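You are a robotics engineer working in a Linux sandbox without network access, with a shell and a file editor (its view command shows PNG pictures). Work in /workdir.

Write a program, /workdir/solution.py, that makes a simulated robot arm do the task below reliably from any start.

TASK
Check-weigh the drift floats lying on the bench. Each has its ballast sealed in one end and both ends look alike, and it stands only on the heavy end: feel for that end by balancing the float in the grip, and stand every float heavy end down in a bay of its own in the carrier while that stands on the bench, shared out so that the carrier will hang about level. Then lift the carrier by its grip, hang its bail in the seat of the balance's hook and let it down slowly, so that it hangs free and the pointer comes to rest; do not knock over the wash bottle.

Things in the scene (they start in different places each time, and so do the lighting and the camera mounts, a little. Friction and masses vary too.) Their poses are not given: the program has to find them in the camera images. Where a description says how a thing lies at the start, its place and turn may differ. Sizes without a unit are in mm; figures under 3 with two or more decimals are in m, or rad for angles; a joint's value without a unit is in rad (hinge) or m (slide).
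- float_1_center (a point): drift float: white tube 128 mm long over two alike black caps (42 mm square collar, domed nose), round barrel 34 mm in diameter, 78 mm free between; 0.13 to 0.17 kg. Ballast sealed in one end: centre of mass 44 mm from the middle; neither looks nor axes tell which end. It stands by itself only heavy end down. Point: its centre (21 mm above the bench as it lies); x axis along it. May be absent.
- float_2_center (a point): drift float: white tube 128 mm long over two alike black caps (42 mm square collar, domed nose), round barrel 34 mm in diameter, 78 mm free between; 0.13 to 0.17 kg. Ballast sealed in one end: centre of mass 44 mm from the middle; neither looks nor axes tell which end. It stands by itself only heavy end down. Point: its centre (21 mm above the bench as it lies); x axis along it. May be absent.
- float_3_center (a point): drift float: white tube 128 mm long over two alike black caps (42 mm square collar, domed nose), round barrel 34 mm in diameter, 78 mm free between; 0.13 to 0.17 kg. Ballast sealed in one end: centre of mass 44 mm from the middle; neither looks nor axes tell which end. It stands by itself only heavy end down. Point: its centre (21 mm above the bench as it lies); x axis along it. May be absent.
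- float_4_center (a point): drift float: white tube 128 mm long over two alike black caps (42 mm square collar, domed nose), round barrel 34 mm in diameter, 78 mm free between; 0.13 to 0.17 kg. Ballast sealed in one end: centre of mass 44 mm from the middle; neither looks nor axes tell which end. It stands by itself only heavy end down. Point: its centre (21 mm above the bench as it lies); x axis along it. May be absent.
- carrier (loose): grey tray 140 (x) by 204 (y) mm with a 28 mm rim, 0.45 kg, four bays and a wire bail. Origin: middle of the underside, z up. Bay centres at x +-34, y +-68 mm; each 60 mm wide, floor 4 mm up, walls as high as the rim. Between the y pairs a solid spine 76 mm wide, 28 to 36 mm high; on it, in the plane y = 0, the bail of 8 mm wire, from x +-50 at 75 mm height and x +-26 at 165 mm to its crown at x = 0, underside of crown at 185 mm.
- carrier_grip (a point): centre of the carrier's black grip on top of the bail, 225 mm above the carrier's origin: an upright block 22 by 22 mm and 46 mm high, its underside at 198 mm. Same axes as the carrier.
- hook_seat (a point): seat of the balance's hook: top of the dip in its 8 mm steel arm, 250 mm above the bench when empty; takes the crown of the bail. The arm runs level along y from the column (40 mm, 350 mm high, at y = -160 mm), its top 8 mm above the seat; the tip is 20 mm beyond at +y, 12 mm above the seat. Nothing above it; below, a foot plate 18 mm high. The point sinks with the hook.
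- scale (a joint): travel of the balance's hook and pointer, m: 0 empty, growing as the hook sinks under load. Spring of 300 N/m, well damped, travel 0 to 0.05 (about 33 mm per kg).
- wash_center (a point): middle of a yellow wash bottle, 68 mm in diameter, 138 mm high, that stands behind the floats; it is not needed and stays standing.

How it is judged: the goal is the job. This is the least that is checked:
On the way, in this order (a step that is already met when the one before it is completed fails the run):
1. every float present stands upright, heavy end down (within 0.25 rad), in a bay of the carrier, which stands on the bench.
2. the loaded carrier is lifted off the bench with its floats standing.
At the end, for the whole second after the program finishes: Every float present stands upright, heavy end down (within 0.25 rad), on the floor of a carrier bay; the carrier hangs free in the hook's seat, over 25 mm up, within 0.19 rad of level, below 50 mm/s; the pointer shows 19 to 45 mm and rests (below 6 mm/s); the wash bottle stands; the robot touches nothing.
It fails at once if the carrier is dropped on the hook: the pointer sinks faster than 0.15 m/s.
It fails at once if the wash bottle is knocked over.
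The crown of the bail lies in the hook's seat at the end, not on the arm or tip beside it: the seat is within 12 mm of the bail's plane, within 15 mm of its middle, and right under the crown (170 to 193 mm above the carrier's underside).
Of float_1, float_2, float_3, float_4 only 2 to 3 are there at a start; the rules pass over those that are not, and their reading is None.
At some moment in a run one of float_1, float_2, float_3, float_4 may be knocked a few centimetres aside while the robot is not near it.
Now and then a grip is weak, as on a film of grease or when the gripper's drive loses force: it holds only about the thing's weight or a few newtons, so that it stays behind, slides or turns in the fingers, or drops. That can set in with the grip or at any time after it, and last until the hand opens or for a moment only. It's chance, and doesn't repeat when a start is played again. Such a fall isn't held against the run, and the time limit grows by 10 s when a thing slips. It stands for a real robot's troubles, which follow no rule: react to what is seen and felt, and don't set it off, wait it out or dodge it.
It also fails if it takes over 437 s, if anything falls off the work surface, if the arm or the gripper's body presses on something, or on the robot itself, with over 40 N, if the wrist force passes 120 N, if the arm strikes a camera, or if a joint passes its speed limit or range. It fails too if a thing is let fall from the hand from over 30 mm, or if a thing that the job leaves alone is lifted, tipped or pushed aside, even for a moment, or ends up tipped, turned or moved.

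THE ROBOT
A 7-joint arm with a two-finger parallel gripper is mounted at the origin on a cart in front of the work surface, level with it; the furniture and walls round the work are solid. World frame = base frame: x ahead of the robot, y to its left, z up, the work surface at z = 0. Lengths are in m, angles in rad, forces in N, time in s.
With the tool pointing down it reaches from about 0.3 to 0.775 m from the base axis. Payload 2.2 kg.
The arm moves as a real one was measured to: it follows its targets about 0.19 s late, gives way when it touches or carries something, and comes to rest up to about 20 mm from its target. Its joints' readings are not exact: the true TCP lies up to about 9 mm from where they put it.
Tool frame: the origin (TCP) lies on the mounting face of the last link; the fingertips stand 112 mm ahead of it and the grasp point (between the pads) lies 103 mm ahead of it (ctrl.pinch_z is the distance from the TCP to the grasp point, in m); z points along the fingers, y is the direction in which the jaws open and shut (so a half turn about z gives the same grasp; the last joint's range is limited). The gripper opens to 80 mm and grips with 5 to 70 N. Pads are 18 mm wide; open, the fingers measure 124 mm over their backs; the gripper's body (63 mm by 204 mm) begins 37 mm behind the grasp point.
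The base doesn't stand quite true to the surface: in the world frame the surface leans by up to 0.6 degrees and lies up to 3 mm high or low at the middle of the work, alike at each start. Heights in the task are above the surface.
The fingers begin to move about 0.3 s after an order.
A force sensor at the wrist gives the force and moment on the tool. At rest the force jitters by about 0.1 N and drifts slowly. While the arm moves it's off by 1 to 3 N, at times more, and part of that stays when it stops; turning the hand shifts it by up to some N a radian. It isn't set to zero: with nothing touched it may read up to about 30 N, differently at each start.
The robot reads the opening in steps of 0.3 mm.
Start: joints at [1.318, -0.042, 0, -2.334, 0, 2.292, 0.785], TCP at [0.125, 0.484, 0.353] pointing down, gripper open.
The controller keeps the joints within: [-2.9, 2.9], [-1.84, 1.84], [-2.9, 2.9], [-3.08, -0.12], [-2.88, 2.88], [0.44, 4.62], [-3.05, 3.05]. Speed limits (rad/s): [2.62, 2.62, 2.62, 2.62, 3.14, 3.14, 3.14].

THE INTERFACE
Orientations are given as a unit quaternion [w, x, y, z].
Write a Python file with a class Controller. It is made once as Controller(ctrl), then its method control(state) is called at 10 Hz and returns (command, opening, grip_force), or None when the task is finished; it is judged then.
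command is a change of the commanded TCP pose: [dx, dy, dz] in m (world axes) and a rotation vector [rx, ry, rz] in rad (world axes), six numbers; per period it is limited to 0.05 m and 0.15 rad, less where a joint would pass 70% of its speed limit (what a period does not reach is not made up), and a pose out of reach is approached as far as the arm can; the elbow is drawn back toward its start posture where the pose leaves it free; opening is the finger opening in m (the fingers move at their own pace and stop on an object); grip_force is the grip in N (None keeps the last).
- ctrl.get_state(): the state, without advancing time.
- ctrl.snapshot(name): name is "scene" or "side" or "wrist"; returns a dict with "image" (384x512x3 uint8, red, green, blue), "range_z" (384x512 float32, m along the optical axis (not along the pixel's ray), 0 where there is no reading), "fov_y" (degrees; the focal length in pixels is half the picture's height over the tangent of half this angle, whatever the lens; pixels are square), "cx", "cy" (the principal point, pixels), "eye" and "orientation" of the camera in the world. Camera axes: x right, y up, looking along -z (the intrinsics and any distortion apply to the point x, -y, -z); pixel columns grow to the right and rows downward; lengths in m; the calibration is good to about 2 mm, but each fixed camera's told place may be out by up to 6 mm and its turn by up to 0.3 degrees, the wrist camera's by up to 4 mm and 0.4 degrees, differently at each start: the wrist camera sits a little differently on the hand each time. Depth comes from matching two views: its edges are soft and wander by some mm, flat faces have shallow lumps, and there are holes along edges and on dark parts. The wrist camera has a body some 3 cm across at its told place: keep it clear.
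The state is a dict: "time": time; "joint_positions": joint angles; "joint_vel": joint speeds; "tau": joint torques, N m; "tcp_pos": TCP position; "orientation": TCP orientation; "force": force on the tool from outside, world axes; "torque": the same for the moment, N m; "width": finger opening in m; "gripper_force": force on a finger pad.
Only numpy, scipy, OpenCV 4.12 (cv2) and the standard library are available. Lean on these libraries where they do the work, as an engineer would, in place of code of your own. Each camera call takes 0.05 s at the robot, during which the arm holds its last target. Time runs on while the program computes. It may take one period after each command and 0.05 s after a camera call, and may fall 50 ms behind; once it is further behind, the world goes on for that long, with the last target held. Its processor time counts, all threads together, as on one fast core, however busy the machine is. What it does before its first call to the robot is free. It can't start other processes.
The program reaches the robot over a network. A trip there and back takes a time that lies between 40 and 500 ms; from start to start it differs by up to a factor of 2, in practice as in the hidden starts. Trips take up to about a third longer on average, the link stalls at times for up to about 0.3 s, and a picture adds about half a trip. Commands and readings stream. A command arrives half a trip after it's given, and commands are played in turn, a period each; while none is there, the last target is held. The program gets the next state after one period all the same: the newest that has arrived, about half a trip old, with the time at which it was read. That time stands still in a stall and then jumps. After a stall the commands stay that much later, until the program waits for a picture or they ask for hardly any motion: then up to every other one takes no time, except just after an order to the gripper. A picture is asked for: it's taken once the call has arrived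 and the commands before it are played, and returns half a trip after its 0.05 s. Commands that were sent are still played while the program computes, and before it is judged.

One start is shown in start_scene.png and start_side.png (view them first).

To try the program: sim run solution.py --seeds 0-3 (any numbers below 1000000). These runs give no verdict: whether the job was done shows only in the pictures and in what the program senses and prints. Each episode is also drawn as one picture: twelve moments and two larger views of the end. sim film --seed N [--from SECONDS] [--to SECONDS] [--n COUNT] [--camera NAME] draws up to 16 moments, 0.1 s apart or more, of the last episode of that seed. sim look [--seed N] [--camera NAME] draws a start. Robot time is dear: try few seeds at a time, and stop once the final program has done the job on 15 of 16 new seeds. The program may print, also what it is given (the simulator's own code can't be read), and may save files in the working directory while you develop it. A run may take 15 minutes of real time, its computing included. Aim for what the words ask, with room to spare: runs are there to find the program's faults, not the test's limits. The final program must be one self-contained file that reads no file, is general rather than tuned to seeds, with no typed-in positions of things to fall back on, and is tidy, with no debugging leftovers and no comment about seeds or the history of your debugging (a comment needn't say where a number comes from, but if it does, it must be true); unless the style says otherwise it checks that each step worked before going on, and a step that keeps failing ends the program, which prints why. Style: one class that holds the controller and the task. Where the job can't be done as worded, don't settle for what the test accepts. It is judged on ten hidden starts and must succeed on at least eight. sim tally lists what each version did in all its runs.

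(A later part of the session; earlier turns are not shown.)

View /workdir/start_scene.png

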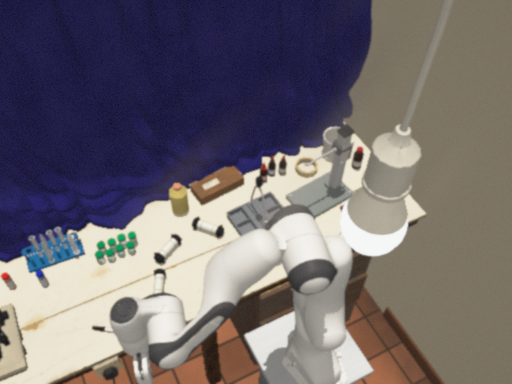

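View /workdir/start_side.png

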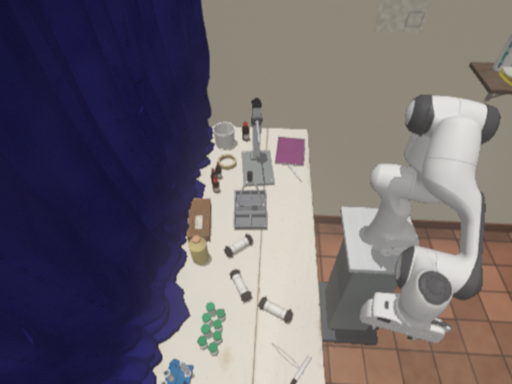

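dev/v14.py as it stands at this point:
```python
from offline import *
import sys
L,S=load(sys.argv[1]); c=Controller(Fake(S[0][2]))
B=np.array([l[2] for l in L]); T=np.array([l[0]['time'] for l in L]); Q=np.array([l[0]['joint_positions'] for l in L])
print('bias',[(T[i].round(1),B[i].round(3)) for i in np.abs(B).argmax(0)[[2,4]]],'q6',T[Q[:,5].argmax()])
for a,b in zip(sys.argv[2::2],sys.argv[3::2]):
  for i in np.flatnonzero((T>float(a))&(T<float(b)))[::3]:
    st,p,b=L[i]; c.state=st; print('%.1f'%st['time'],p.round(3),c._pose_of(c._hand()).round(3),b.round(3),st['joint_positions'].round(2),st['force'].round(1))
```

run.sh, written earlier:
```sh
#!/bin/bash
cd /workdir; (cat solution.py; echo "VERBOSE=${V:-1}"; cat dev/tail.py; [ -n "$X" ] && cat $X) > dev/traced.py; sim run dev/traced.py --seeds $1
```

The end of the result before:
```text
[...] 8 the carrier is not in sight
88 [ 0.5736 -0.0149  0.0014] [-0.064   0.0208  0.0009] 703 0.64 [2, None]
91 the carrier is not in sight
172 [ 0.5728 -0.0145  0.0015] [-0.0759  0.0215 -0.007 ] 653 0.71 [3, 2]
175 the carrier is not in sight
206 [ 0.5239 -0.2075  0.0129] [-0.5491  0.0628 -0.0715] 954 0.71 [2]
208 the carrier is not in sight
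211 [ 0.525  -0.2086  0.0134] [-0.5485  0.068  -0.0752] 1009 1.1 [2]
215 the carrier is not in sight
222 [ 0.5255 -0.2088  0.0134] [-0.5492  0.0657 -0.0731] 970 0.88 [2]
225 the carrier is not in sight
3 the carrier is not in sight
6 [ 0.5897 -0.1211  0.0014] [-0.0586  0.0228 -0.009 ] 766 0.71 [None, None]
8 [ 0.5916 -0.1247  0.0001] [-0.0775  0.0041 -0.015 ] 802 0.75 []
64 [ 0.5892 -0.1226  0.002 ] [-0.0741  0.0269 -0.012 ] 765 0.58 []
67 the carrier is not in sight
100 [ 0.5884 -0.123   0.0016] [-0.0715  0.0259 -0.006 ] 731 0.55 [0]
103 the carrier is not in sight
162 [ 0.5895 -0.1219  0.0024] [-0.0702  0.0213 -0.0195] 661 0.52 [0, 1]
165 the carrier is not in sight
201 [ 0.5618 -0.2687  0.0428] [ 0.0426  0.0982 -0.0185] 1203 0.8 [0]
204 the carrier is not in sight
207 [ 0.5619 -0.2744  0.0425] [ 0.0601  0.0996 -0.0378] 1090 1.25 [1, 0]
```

```bash
cd /workdir/dev; (cat inj.py; cat <<'EOF'
FAULTS=[(lambda s:s.held.width<.038 and s.pose[4]>.9 and abs(rel(s)[1]+.068)<.012 and rel(s)[0]>-.068,'drop'),
 (lambda s:s.held.kind=='carrier' and crown(s)[1]<.15,'drop')]
EOF
) > x1.py
(cat inj.py; cat <<'EOF'
FAULTS=[(lambda s:s.held.R[2,0]<-.3 and s.held.width<.038 and s.pose[2]>.06,'weak'),
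(lambda s:s.held.width>.038 and abs(rel(s)[1]-.068)<.012 and -.003<rel(s)[0]<.008 and rel(s)[2]<.175,'drop'),
 (lambda s:s.held.kind=='carrier' and crown(s)[1]<.066 and crown(s)[2]>.02,'weak')]
EOF
) > x2.py
X=dev/x1.py ./run.sh 4 | grep -v "  carrier _check\|moment"; X=dev/x2.py ./run.sh 0| grep -v "  carrier _check_w\|moment"
```

```text
seed 4: stopped at 158.69 s: the arm or the gripper's body pressed on something with over 40 N (gripper body/arm wrist3 on float_3_c0) (158.69 s, 0.46 s of it while the program computed)
  peaks (forces smoothed over 0.04 s; joint_speed as a share of its limit): {'wrist_N': 31.48, 'joint_speed': 0.42}
  printed:
    tag 28405
    mount [0.0008 0.0008 0.0024]
    [  9.0 s]   carrier _find_carrier [ 0.6171 -0.0809  0.0021] d [ 0.0034 -0.0038  0.0029] ypr [-0.118   0.0242 -0.0014]
    [  9.0 s]   hook [ 0.5446 -0.3179  0.2551] d [-0.0008  0.0001  0.0009] h 0.2513
    [  9.0 s] found 2 floats, the carrier and the hook
    [ 38.6 s]   touch 0.0014 err [-0.0002  0.0002]
    [ 62.3 s]   touch 0.0018 err [-0.0001  0.0001]
    [ 82.6 s]   carrier _insert [ 0.6167 -0.0795  0.0021] d [-0.0004  0.0014 -0.0001] ypr [-0.1309  0.0242 -0.0011]
    [ 92.0 s]   touch -0.0007 err [-0.0005 -0.0004]
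    [ 94.4 s] float set into bay 1
    [ 98.0 s]   carrier _find_carrier [ 0.6153 -0.0819  0.0024] d [ 0.0011 -0.0024  0.0024] ypr [-0.1094  0.0258  0.0045]
    [100.8 s]   survey [(0, array([0.04 , 0.07 , 0.067])), (None, array([-0.126,  0.437,  0.02 ]))]
    [123.0 s]   touch 0.0004 err [-0.0003  0.0001]
    [141.8 s]   carrier _insert [ 0.6169 -0.0769  0.0035] d [0.0016 0.005  0.0011] ypr [-0.1086  0.0258  0.0045]
    [142.4 s] INJECT drop at [ 0.5412 -0.1393  0.1405 -0.1089  1.085   0.    ]
    [143.2 s]   WEAK force 0.0
    [149.1 s] step failed: the hand does not reach its pose
    [152.2 s] the float has shifted in the fingers
    [154.3 s] the float has shifted in the fingers
seed 4 drawn, picture: /workdir/pics/film_18_4.png
1 run
seed 0: ran (223.49 s, 0.38 s of it while the program computed)
  peaks (forces smoothed over 0.04 s; joint_speed as a share of its limit): {'wrist_N': 7.47, 'joint_speed': 0.7}
  printed:
    tag 55072
    mount [-0.0012  0.0023 -0.001 ]
    [  9.1 s]   carrier _find_carrier [ 0.5672 -0.1379  0.0042] d [-0.0004 -0.0061  0.0044] ypr [-0.0263  0.0069 -0.0013]
    [  9.1 s]   hook [ 0.5475 -0.3296  0.2574] d [-0.0006 -0.      0.0002] h 0.2505
    [  9.1 s] found 2 floats, the carrier and the hook
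    [ 35.2 s]   touch 0.0007 err [-0.0013 -0.001 ]
    [ 50.7 s] INJECT weak at [ 0.5263  0.14    0.069   0.2628 -0.4791  0.    ]
    [ 51.3 s]   WEAK force 5.0
    [ 56.1 s] the float has shifted in the fingers
    [ 63.2 s]   touch -0.0006 err [-0.0004  0.0003]
    [ 83.4 s]   carrier _insert [ 0.5674 -0.1404  0.0039] d [ 0.0002 -0.0025 -0.0003] ypr [-0.037   0.0069 -0.0012]
    [ 84.0 s] INJECT drop at [ 0.5729 -0.0717  0.1701  1.5385 -0.1196  0.    ]
    [ 84.8 s]   WEAK force 0.0
    [ 85.5 s] step failed: the float has slipped out of the fingers
    [ 92.9 s]   carrier _find_carrier [ 0.5686 -0.1398  0.0055] d [ 0.0023 -0.001   0.003 ] ypr [-0.0327  0.0261 -0.0079]
    [ 95.9 s]   survey [(0, array([0.029, 0.064, 0.067])), (None, array([-0.115,  0.494,  0.025]))]
    [121.3 s]   touch 0.0005 err [0.0014 0.0009]
    [149.7 s]   carrier _insert [ 0.5663 -0.1386  0.004 ] d [-0.0023  0.0012 -0.0015] ypr [-0.023   0.026  -0.0082]
    [160.2 s]   touch 0.0009 err [ 0.0013 -0.0009]
    [165.6 s] float set into bay 2
    [167.9 s]   carrier _find_carrier [ 0.5683 -0.1391  0.0053] d [ 0.0035 -0.0015  0.0028] ypr [-0.0254  0.0243 -0.0171]
    [171.1 s]   survey [(0, array([0.027, 0.063, 0.068])), (1, array([-0.031, -0.069,  0.067]))]
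    [174.7 s]   hook [ 0.5464 -0.3295  0.2571] d [-0.0011  0.     -0.0002] h 0.2509
    [177.0 s]   carrier _lift_carrier [ 0.5662 -0.1411  0.0041] d [-0.0021 -0.002  -0.0011] ypr [-0.0371  0.0069 -0.0035]
    [191.8 s]   carrier _check_carrier_in_hand [ 0.5728 -0.1429  0.0476] d [-0.0004  0.0001  0.    ] ypr [-0.0385  0.0083 -0.0039]
    [193.6 s] INJECT weak at [ 0.5389 -0.2644  0.3201  0.1252  0.0058  0.0009]
    [194.1 s]   WEAK force 5.0
    [197.1 s]   carrier _check_carrier_in_hand [ 0.543  -0.2587  0.0966] d [ 0.0001  0.0018 -0.0006] ypr [0.1273 0.0131 0.0179]
    [201.0 s]   carrier _check_carrier_in_hand [ 0.5505 -0.3228  0.0997] d [-0.0004 -0.      0.0003] ypr [0.1272 0.0126 0.0141]
    [204.1 s]   let down weight 7.20
    [221.8 s] done: 2 floats, hook down by 24 mm, tilt 0.01 rad
    qmin [-1.26 -0.4  -0.63 -2.77 -0.89  1.75 -2.34] qmax [ 1.32  0.87  1.28 -1.5   0.35  4.25  1.3 ] maxbias [0.035 0.025 0.04  0.139 0.182 0.222]
seed 0 drawn, picture: /workdir/pics/film_19_0.png
1 run
```

```bash
cd /workdir; sim film --seed 4 --from 142.4 --to 158.6 --n 16 --camera wrist; cd dev; sed -i 's/r_\*/r_*/' util.py; python3 v14.py 55072 143 170 | cut -c1-190
```

View /workdir/pics/part_5_4.png

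```text
picture: /workdir/pics/part_5_4.png
bias [(np.float64(114.7), array([ 0.033, -0.016,  0.04 , -0.033, -0.111,  0.217])), (np.float64(129.5), array([ 0.008, -0.009,  0.034,  0.056,  0.182,  0.114]))] q6 56.2083
143.0 [ 0.473  0.37   0.125  0.663 -0.029  0.   ] [ 0.486  0.378  0.103  0.658 -0.413  0.002] [ 0.013 -0.006  0.032  0.094  0.15   0.117] [ 0.67  0.73 -0.02 -1.54  0.01  1.85  0.78] [  6.7  
143.3 [0.473 0.37  0.129 0.663 0.151 0.   ] [ 0.491  0.38   0.105  0.645 -0.273  0.009] [ 0.013 -0.006  0.032  0.094  0.15   0.117] [ 0.66  0.65 -0.01 -1.68  0.02  2.05  0.79] [  6.9   6.7 -
143.6 [0.473 0.37  0.134 0.663 0.331 0.   ] [ 0.491  0.38   0.112  0.62  -0.119  0.032] [ 0.013 -0.006  0.032  0.094  0.15   0.117] [ 0.65  0.56  0.   -1.84  0.05  2.28  0.79] [  7.4   7.2 -
143.9 [0.473 0.37  0.139 0.663 0.511 0.   ] [0.488 0.38  0.119 0.569 0.074 0.069] [ 0.013 -0.006  0.032  0.094  0.15   0.117] [ 0.63  0.47  0.02 -2.02  0.1   2.57  0.79] [  7.5   7.  -15.9]
144.2 [0.473 0.37  0.143 0.663 0.691 0.   ] [0.486 0.38  0.125 0.528 0.24  0.116] [ 0.013 -0.006  0.032  0.094  0.15   0.117] [ 0.59  0.42  0.07 -2.15  0.18  2.82  0.74] [  7.7   6.9 -14.4]
144.5 [0.473 0.37  0.148 0.663 0.871 0.   ] [0.483 0.379 0.131 0.483 0.402 0.172] [ 0.013 -0.006  0.032  0.094  0.15   0.117] [ 0.48  0.41  0.21 -2.26  0.3   3.08  0.63] [  8.4   6.9 -14.7]
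144.8 [0.473 0.37  0.152 0.663 1.021 0.   ] [0.478 0.374 0.145 0.421 0.567 0.235] [ 0.013 -0.006  0.032  0.094  0.15   0.117] [ 0.22  0.43  0.5  -2.36  0.35  3.35  0.55] [  6.4   5.8 -12.4]
145.1 [0.473 0.37  0.153 0.663 1.081 0.   ] [0.48  0.367 0.151 0.367 0.745 0.289] [ 0.013 -0.006  0.032  0.094  0.15   0.117] [ 0.07  0.52  0.62 -2.42  0.2   3.64  0.59] [  7.2   5.4 -12.8]
145.4 [0.473 0.35  0.153 0.639 1.081 0.   ] [0.477 0.368 0.155 0.251 0.896 0.41 ] [ 0.013 -0.006  0.032  0.094  0.15   0.117] [ 0.07  0.61  0.6  -2.44  0.07  3.9   0.67] [  6.6   5.5 -11.4]
145.7 [0.472 0.3   0.152 0.579 1.082 0.   ] [0.475 0.365 0.153 0.177 0.96  0.481] [ 0.013 -0.006  0.032  0.094  0.15   0.117] [ 0.11  0.65  0.54 -2.44  0.01  4.03  0.72] [  6.3   5.3 -11.6]
146.0 [0.47  0.241 0.151 0.507 1.083 0.   ] [0.476 0.362 0.151 0.149 0.973 0.502] [ 0.013 -0.006  0.032  0.094  0.15   0.117] [ 0.16  0.65  0.49 -2.44 -0.01  4.06  0.77] [  6.4   5.4 -10.7]
146.3 [0.469 0.182 0.15  0.435 1.083 0.   ] [0.481 0.324 0.146 0.099 0.98  0.5  ] [ 0.013 -0.006  0.032  0.094  0.15   0.117] [ 0.16  0.64  0.4  -2.48 -0.05  4.11  0.83] [  7.4   5.6 -11.3]
146.6 [0.468 0.122 0.149 0.363 1.084 0.   ] [0.48  0.266 0.145 0.049 0.976 0.478] [ 0.013 -0.006  0.032  0.094  0.15   0.117] [ 0.13  0.59  0.32 -2.58 -0.1   4.16  0.89] [  5.8   3.6 -11.1]
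146.9 [0.467 0.063 0.148 0.291 1.085 0.   ] [0.478 0.213 0.145 0.008 0.971 0.457] [ 0.013 -0.006  0.032  0.094  0.15   0.117] [ 0.08  0.55  0.26 -2.65 -0.16  4.2   0.92] [  7.    4.6 -11.7]
147.2 [0.465 0.004 0.148 0.219 1.086 0.   ] [ 0.475  0.144  0.144 -0.05   0.963  0.431] [ 0.013 -0.006  0.032  0.094  0.15   0.117] [-0.01  0.52  0.18 -2.72 -0.25  4.23  0.94] [  6.9   4.1 -
147.5 [ 0.464 -0.056  0.147  0.147  1.087  0.   ] [ 0.473  0.082  0.144 -0.103  0.956  0.409] [ 0.013 -0.006  0.032  0.094  0.15   0.117] [-0.11  0.5   0.12 -2.76 -0.34  4.24  0.95] [  5.8  
147.8 [ 0.463 -0.115  0.146  0.075  1.087  0.   ] [ 0.47   0.025  0.143 -0.155  0.953  0.392] [ 0.013 -0.006  0.032  0.094  0.15   0.117] [-0.22  0.49  0.06 -2.77 -0.43  4.24  0.96] [  7.7  
148.1 [ 0.462 -0.171  0.145  0.007  1.088  0.   ] [ 0.464 -0.036  0.144 -0.22   0.955  0.381] [ 0.013 -0.006  0.032  0.094  0.15   0.117] [-0.35  0.49  0.02 -2.77 -0.53  4.24  0.96] [  5.6  
148.4 [ 0.461 -0.201  0.144 -0.029  1.088  0.   ] [ 0.457 -0.096  0.145 -0.288  0.96   0.373] [ 0.013 -0.006  0.032  0.094  0.15   0.117] [-0.48  0.49 -0.01 -2.75 -0.62  4.23  0.97] [  7.2  
148.7 [ 0.461 -0.204  0.144 -0.033  1.089  0.   ] [ 0.455 -0.154  0.147 -0.342  0.959  0.352] [ 0.013 -0.006  0.032  0.094  0.15   0.117] [-0.62  0.49 -0.01 -2.7  -0.7   4.18  1.  ] [  6.6  
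149.7 [ 0.463 -0.204  0.144 -0.032  1.089  0.   ] [ 0.454 -0.207  0.151 -0.419  0.953  0.358] [ 0.021 -0.003  0.026 -0.108  0.061  0.194] [-0.82  0.49  0.08 -2.64 -0.75  4.1   1.01] [  6.3  
149.9 [ 0.477 -0.205  0.145 -0.03   1.089  0.   ] [ 0.454 -0.206  0.15  -0.418  0.953  0.358] [ 0.021 -0.003  0.026 -0.108  0.061  0.194] [-0.82  0.49  0.08 -2.64 -0.75  4.1   1.01] [  6.2  
150.3 [ 0.505 -0.205  0.146 -0.026  1.089  0.   ] [ 0.456 -0.206  0.152 -0.324  0.985  0.281] [ 0.021 -0.003  0.026 -0.108  0.061  0.194] [-0.83  0.5   0.09 -2.64 -0.74  4.12  0.94] [  6.3  
150.6 [ 0.524 -0.206  0.146 -0.024  1.089  0.   ] [ 0.47  -0.201  0.144 -0.085  1.064  0.08 ] [ 0.021 -0.003  0.026 -0.108  0.061  0.194] [-0.82  0.57  0.13 -2.6  -0.68  4.18  0.75] [  5.2  
150.9 [ 0.529 -0.206  0.146 -0.023  1.089  0.   ] [ 0.494 -0.2    0.148 -0.072  1.091  0.074] [ 0.021 -0.003  0.026 -0.108  0.061  0.194] [-0.82  0.6   0.17 -2.54 -0.65  4.17  0.74] [  5.1  
151.2 [ 0.529 -0.206  0.137 -0.023  1.089  0.   ] [ 0.518 -0.2    0.15  -0.063  1.094  0.068] [ 0.021 -0.003  0.026 -0.108  0.061  0.194] [-0.83  0.62  0.22 -2.48 -0.63  4.12  0.74] [  6.6  
151.5 [ 0.529 -0.206  0.131 -0.023  1.089  0.   ] [ 0.529 -0.201  0.15  -0.063  1.098  0.07 ] [ 0.021 -0.003  0.026 -0.108  0.061  0.194] [-0.85  0.63  0.25 -2.45 -0.62  4.1   0.73] [  6.2  
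151.8 [ 0.529 -0.206  0.131 -0.023  1.089  0.   ] [ 0.529 -0.202  0.144 -0.061  1.095  0.067] [ 0.021 -0.003  0.026 -0.108  0.061  0.194] [-0.87  0.65  0.27 -2.45 -0.61  4.1   0.71] [  6.6  
152.1 [ 0.529 -0.206  0.131 -0.023  1.089  0.   ] [ 0.529 -0.201  0.134 -0.06   1.09   0.067] [ 0.021 -0.003  0.026 -0.108  0.061  0.194] [-0.88  0.68  0.28 -2.44 -0.6   4.1   0.68] [  6.5  
152.4 [ 0.529 -0.206  0.131 -0.023  1.089  0.   ] [ 0.529 -0.202  0.132 -0.062  1.093  0.069] [ 0.021 -0.003  0.026 -0.108  0.061  0.194] [-0.9   0.69  0.3  -2.44 -0.6   4.1   0.67] [  6.   
152.6 [ 0.529 -0.206  0.131 -0.023  1.089  0.   ] [ 0.53  -0.202  0.134 -0.062  1.098  0.068] [ 0.021 -0.003  0.026 -0.108  0.061  0.194] [-0.91  0.7   0.31 -2.44 -0.6   4.1   0.66] [  6.5  
153.0 [ 0.529 -0.206  0.131 -0.023  1.089  0.   ] [ 0.53  -0.202  0.134 -0.063  1.101  0.068] [ 0.02  -0.006  0.023 -0.139  0.074  0.173] [-0.92  0.7   0.33 -2.44 -0.59  4.09  0.64] [  6.   
153.3 [ 0.529 -0.206  0.131 -0.023  1.089  0.   ] [ 0.531 -0.203  0.134 -0.063  1.102  0.068] [ 0.02  -0.006  0.023 -0.139  0.074  0.173] [-0.94  0.7   0.34 -2.44 -0.59  4.09  0.64] [  5.9  
153.6 [ 0.529 -0.206  0.131 -0.023  1.089  0.   ] [ 0.531 -0.208  0.132 -0.037  1.098  0.019] [ 0.02  -0.006  0.023 -0.139  0.074  0.173] [-0.94  0.71  0.35 -2.44 -0.55  4.09  0.6 ] [  5.9  
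153.8 [ 0.529 -0.206  0.131 -0.023  1.089  0.   ] [ 0.531 -0.21   0.13  -0.024  1.095 -0.001] [ 0.02  -0.006  0.023 -0.139  0.074  0.173] [-0.94  0.71  0.35 -2.44 -0.54  4.09  0.58] [  6.5  
154.1 [ 0.529 -0.206  0.131 -0.023  1.089  0.   ] [ 0.531 -0.209  0.131 -0.022  1.095 -0.003] [ 0.02  -0.006  0.023 -0.139  0.074  0.173] [-0.94  0.71  0.36 -2.44 -0.53  4.09  0.58] [  6.5  
154.5 [ 0.529 -0.206  0.131 -0.023  1.089  0.   ] [ 0.532 -0.209  0.131 -0.02   1.096 -0.004] [ 0.018 -0.003  0.023 -0.137  0.081  0.175] [-0.94  0.71  0.36 -2.44 -0.53  4.09  0.57] [  6.3  
154.8 [ 0.529 -0.206  0.131 -0.023  1.089  0.   ] [ 0.532 -0.208  0.131 -0.019  1.096 -0.005] [ 0.018 -0.003  0.023 -0.137  0.081  0.175] [-0.94  0.71  0.36 -2.44 -0.53  4.09  0.57] [  6.2  
155.1 [ 0.529 -0.206  0.131 -0.023  1.089  0.   ] [ 0.532 -0.206  0.13  -0.021  1.094 -0.003] [ 0.018 -0.003  0.023 -0.137  0.081  0.175] [-0.94  0.71  0.37 -2.44 -0.52  4.09  0.57] [  6.5  
155.4 [ 0.529 -0.206  0.131 -0.023  1.089  0.   ] [ 0.532 -0.205  0.13  -0.021  1.093 -0.003] [ 0.018 -0.003  0.023 -0.137  0.081  0.175] [-0.94  0.71  0.37 -2.44 -0.52  4.09  0.56] [  6.3  
155.6 [ 0.529 -0.206  0.131 -0.023  1.089  0.   ] [ 0.532 -0.205  0.13  -0.02   1.094 -0.003] [ 0.015 -0.004  0.024 -0.135  0.086  0.175] [-0.94  0.71  0.37 -2.44 -0.52  4.09  0.56] [  6.3  
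156.0 [ 0.529 -0.206  0.131 -0.023  1.089  0.   ] [ 0.532 -0.205  0.13  -0.02   1.094 -0.004] [ 0.015 -0.004  0.024 -0.135  0.086  0.175] [-0.94  0.71  0.37 -2.44 -0.52  4.09  0.56] [  6.3  
156.3 [ 0.529 -0.206  0.131 -0.023  1.089  0.   ] [ 0.531 -0.206  0.13  -0.024  1.093 -0.001] [ 0.015 -0.004  0.024 -0.135  0.086  0.175] [-0.95  0.71  0.37 -2.45 -0.52  4.09  0.56] [  6.4  
156.6 [ 0.529 -0.206  0.131 -0.023  1.089  0.   ] [ 0.53  -0.206  0.129 -0.027  1.091  0.001] [ 0.015 -0.004  0.024 -0.135  0.086  0.175] [-0.95  0.71  0.37 -2.45 -0.52  4.09  0.56] [  6.3  
156.9 [ 0.529 -0.206  0.131 -0.023  1.089  0.   ] [ 0.53  -0.206  0.13  -0.027  1.091  0.002] [ 0.015 -0.004  0.024 -0.135  0.086  0.175] [-0.95  0.71  0.38 -2.45 -0.52  4.09  0.56] [  6.5  
157.2 [ 0.529 -0.206  0.129 -0.023  1.089  0.   ] [ 0.53  -0.206  0.13  -0.026  1.091  0.001] [ 0.015 -0.004  0.024 -0.136  0.086  0.175] [-0.95  0.71  0.38 -2.45 -0.52  4.09  0.56] [  6.2  
157.5 [ 0.529 -0.206  0.123 -0.023  1.089  0.   ] [ 0.53  -0.206  0.13  -0.026  1.091  0.001] [ 0.015 -0.004  0.024 -0.136  0.087  0.175] [-0.96  0.71  0.38 -2.45 -0.52  4.09  0.56] [  6.1  
157.8 [ 0.529 -0.206  0.118 -0.023  1.089  0.   ] [ 0.53  -0.206  0.13  -0.025  1.091  0.001] [ 0.015 -0.004  0.024 -0.136  0.087  0.176] [-0.96  0.71  0.38 -2.45 -0.52  4.09  0.56] [  6.   
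158.1 [ 0.529 -0.206  0.113 -0.023  1.089  0.   ] [ 0.529 -0.205  0.128 -0.021  1.088 -0.002] [ 0.015 -0.004  0.024 -0.136  0.087  0.176] [-0.96  0.72  0.38 -2.45 -0.52  4.08  0.55] [  6.3  
158.3 [ 0.529 -0.206  0.107 -0.023  1.089  0.   ] [ 0.527 -0.204  0.122 -0.021  1.08  -0.   ] [ 0.015 -0.004  0.024 -0.136  0.086  0.176] [-0.96  0.73  0.38 -2.45 -0.51  4.08  0.54] [  5.9  
158.7 [ 0.529 -0.206  0.102 -0.023  1.089  0.   ] [ 0.526 -0.203  0.116 -0.022  1.072  0.003] [ 0.015 -0.004  0.024 -0.136  0.083  0.175] [-0.96  0.74  0.38 -2.45 -0.51  4.08  0.53] [  6.5  
158.9 [ 0.529 -0.206  0.096 -0.023  1.089  0.   ] [ 0.524 -0.202  0.11  -0.023  1.065  0.005] [ 0.016 -0.005  0.024 -0.136  0.079  0.174] [-0.96  0.75  0.38 -2.45 -0.51  4.08  0.52] [  6.   
159.3 [ 0.529 -0.206  0.094 -0.023  1.089  0.   ] [ 0.525 -0.202  0.104 -0.022  1.062  0.006] [ 0.017 -0.006  0.024 -0.137  0.075  0.173] [-0.96  0.77  0.38 -2.44 -0.51  4.08  0.51] [  5.7  
159.6 [ 0.529 -0.206  0.092 -0.023  1.089  0.   ] [ 0.526 -0.203  0.098 -0.022  1.06   0.007] [ 0.018 -0.007  0.024 -0.138  0.07   0.172] [-0.96  0.79  0.38 -2.43 -0.51  4.08  0.5 ] [  6.7  
159.9 [ 0.529 -0.206  0.089 -0.023  1.089  0.   ] [ 0.527 -0.204  0.096 -0.023  1.066  0.005] [ 0.018 -0.007  0.024 -0.138  0.065  0.171] [-0.96  0.81  0.38 -2.42 -0.51  4.09  0.49] [ 6.   4
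160.2 [ 0.529 -0.206  0.091 -0.023  1.089  0.   ] [ 0.528 -0.205  0.095 -0.022  1.074  0.002] [ 0.018 -0.007  0.024 -0.138  0.063  0.171] [-0.96  0.81  0.38 -2.41 -0.51  4.1   0.49] [ 5.7  5
160.5 [ 0.529 -0.206  0.091 -0.023  1.089  0.   ] [ 0.529 -0.206  0.095 -0.021  1.083 -0.002] [ 0.018 -0.007  0.024 -0.138  0.063  0.171] [-0.96  0.82  0.38 -2.41 -0.51  4.11  0.49] [ 5.2  5
160.8 [ 0.529 -0.206  0.091 -0.023  1.089  0.   ] [ 0.529 -0.206  0.095 -0.019  1.09  -0.005] [ 0.018 -0.007  0.024 -0.138  0.063  0.171] [-0.96  0.83  0.38 -2.4  -0.51  4.12  0.48] [ 5.   4
161.1 [ 0.529 -0.206  0.091 -0.023  1.089  0.   ] [ 0.529 -0.206  0.095 -0.02   1.09  -0.005] [ 0.018 -0.007  0.024 -0.138  0.063  0.171] [-0.96  0.83  0.38 -2.4  -0.51  4.12  0.48] [ 6.5  4
161.4 [ 0.529 -0.206  0.091 -0.023  1.089  0.   ] [ 0.529 -0.207  0.093 -0.02   1.089 -0.005] [ 0.018 -0.007  0.024 -0.138  0.063  0.171] [-0.97  0.83  0.38 -2.4  -0.51  4.12  0.48] [ 6.2  4
161.7 [ 0.522 -0.206  0.095 -0.023  1.064  0.   ] [ 0.529 -0.207  0.093 -0.02   1.09  -0.005] [ 0.018 -0.007  0.024 -0.138  0.063  0.171] [-0.97  0.83  0.38 -2.4  -0.51  4.12  0.48] [ 6.3  4
162.0 [ 0.503 -0.205  0.105 -0.023  1.004  0.   ] [ 0.529 -0.207  0.093 -0.02   1.09  -0.005] [ 0.018 -0.007  0.024 -0.138  0.063  0.171] [-0.97  0.83  0.39 -2.4  -0.51  4.12  0.47] [ 6.4  4
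162.3 [ 0.484 -0.205  0.115 -0.023  0.944  0.   ] [ 0.529 -0.208  0.093 -0.019  1.091 -0.007] [ 0.018 -0.007  0.024 -0.138  0.063  0.171] [-0.97  0.83  0.39 -2.4  -0.51  4.12  0.47] [ 6.1  4
162.6 [ 0.476 -0.205  0.119 -0.023  0.92   0.   ] [ 0.522 -0.21   0.094 -0.025  1.079 -0.012] [ 0.018 -0.007  0.024 -0.138  0.063  0.171] [-0.98  0.82  0.39 -2.42 -0.5   4.12  0.47] [  6.7  
162.9 [ 0.476 -0.205  0.145 -0.078  0.92   0.   ] [ 0.503 -0.21   0.106 -0.002  1.019 -0.044] [ 0.018 -0.007  0.024 -0.138  0.063  0.171] [-1.    0.72  0.39 -2.51 -0.47  4.07  0.47] [  6.   
163.2 [ 0.476 -0.205  0.21  -0.214  0.92   0.   ] [ 0.488 -0.208  0.115  0.026  0.974 -0.075] [ 0.018 -0.007  0.024 -0.138  0.063  0.171] [-1.01  0.64  0.39 -2.57 -0.46  4.03  0.47] [  5.7  
163.5 [ 0.476 -0.205  0.274 -0.351  0.92   0.   ] [ 0.483 -0.211  0.124  0.013  0.965 -0.086] [ 0.018 -0.007  0.024 -0.138  0.063  0.171] [-1.01  0.6   0.39 -2.6  -0.43  4.03  0.47] [  7.6  
163.8 [ 0.476 -0.205  0.3   -0.406  0.92   0.   ] [ 0.487 -0.216  0.164 -0.089  0.982 -0.078] [ 0.018 -0.007  0.024 -0.138  0.063  0.171] [-0.99  0.47  0.43 -2.65 -0.31  4.    0.54] [  6.3  
164.1 [ 0.476 -0.205  0.3   -0.406  0.865  0.   ] [ 0.492 -0.216  0.238 -0.22   0.991 -0.087] [ 0.018 -0.007  0.024 -0.138  0.063  0.171] [-0.92  0.19  0.45 -2.71 -0.12  3.87  0.66] [  5.4  
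164.4 [ 0.476 -0.205  0.3   -0.406  0.726  0.   ] [ 0.486 -0.211  0.293 -0.293  1.    -0.112] [ 0.018 -0.007  0.024 -0.138  0.063  0.171] [-0.84 -0.02  0.45 -2.75  0.04  3.74  0.71] [ 6.3  4
164.7 [ 0.476 -0.205  0.3   -0.406  0.56   0.   ] [ 0.48  -0.211  0.299 -0.332  0.978 -0.102] [ 0.018 -0.007  0.024 -0.138  0.063  0.171] [-0.8  -0.07  0.42 -2.76  0.09  3.68  0.71] [  6.9  
165.0 [ 0.476 -0.205  0.3   -0.406  0.394  0.   ] [ 0.476 -0.212  0.29  -0.369  0.859 -0.099] [ 0.018 -0.007  0.024 -0.138  0.063  0.171] [-0.8  -0.12  0.47 -2.74  0.25  3.5   0.61] [ 7.   2
165.2 [ 0.476 -0.205  0.3   -0.406  0.255  0.   ] [ 0.481 -0.208  0.294 -0.358  0.737 -0.116] [ 0.018 -0.007  0.024 -0.138  0.063  0.171] [-1.03 -0.2   0.72 -2.68  0.35  3.27  0.55] [  7.4  
165.6 [ 0.476 -0.205  0.3   -0.406  0.2    0.   ] [ 0.478 -0.209  0.294 -0.352  0.546 -0.154] [ 0.018 -0.007  0.024 -0.138  0.063  0.171] [-1.21 -0.29  0.86 -2.6   0.23  2.95  0.65] [  7.8  
165.8 [ 0.482 -0.191  0.322 -0.378  0.217  0.   ] [ 0.476 -0.208  0.295 -0.362  0.405 -0.183] [ 0.018 -0.007  0.024 -0.138  0.063  0.171] [-1.25 -0.29  0.88 -2.53  0.1   2.74  0.75] [  8.4  
166.2 [ 0.498 -0.158  0.376 -0.309  0.258  0.   ] [ 0.475 -0.208  0.297 -0.369  0.315 -0.211] [ 0.018 -0.007  0.024 -0.138  0.063  0.171] [-1.26 -0.27  0.88 -2.46 -0.01  2.6   0.83] [  8.2  
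166.5 [ 0.51  -0.132  0.419 -0.254  0.292  0.   ] [ 0.479 -0.206  0.303 -0.366  0.301 -0.201] [ 0.018 -0.007  0.024 -0.138  0.063  0.171] [-1.19 -0.25  0.82 -2.44 -0.04  2.56  0.84] [  8.   
166.8 [ 0.513 -0.126  0.43  -0.24   0.3    0.   ] [ 0.497 -0.183  0.337 -0.326  0.318 -0.194] [ 0.018 -0.007  0.024 -0.138  0.063  0.171] [-1.06 -0.27  0.72 -2.38 -0.03  2.49  0.84] [  9.4  
167.1 [ 0.513 -0.126  0.43  -0.24   0.3    0.   ] [ 0.513 -0.149  0.393 -0.261  0.352 -0.199] [ 0.018 -0.007  0.024 -0.138  0.063  0.171] [-0.93 -0.32  0.65 -2.29 -0.    2.39  0.81] [  7.2  
168.1 [ 0.51  -0.111  0.43  -0.212  0.3    0.   ] [ 0.518 -0.131  0.426 -0.22   0.372 -0.186] [ 0.013 -0.002  0.027  0.051  0.095  0.219] [-0.78 -0.33  0.53 -2.25 -0.02  2.34  0.81] [  8.5  
168.4 [ 0.5   -0.054  0.43  -0.098  0.3    0.   ] [ 0.518 -0.131  0.426 -0.218  0.372 -0.188] [ 0.013 -0.002  0.027  0.051  0.095  0.219] [-0.78 -0.33  0.53 -2.25 -0.02  2.34  0.81] [  8.3  
168.8 [0.485 0.031 0.43  0.073 0.3   0.   ] [ 0.51  -0.124  0.425 -0.228  0.306 -0.086] [ 0.013 -0.002  0.027  0.051  0.095  0.219] [-0.7  -0.32  0.44 -2.23  0.07  2.24  0.73] [  9.4   1.2 -
169.1 [0.47  0.116 0.43  0.244 0.3   0.   ] [ 0.512 -0.082  0.426 -0.15   0.275 -0.012] [ 0.013 -0.002  0.027  0.051  0.095  0.219] [-0.58 -0.32  0.39 -2.21  0.15  2.19  0.67] [ 10.1   2.9 -
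169.3 [0.456 0.197 0.43  0.405 0.3   0.   ] [ 0.51  -0.013  0.426 -0.029  0.273  0.01 ] [ 0.013 -0.002  0.027  0.051  0.095  0.219] [-0.46 -0.35  0.39 -2.23  0.18  2.18  0.65] [  9.1   4.9 -
169.5 [0.448 0.24  0.43  0.491 0.3   0.   ] [0.502 0.032 0.428 0.053 0.278 0.018] [ 0.013 -0.002  0.027  0.051  0.095  0.219] [-0.38 -0.37  0.39 -2.26  0.21  2.18  0.64] [  8.8   4.3 -11.5]
170.0 [0.448 0.245 0.43  0.5   0.3   0.   ] [0.467 0.173 0.428 0.321 0.284 0.036] [ 0.013 -0.002  0.027  0.051  0.095  0.219] [-0.12 -0.4   0.42 -2.27  0.25  2.18  0.63] [  8.6   8.4 -13.3]
```

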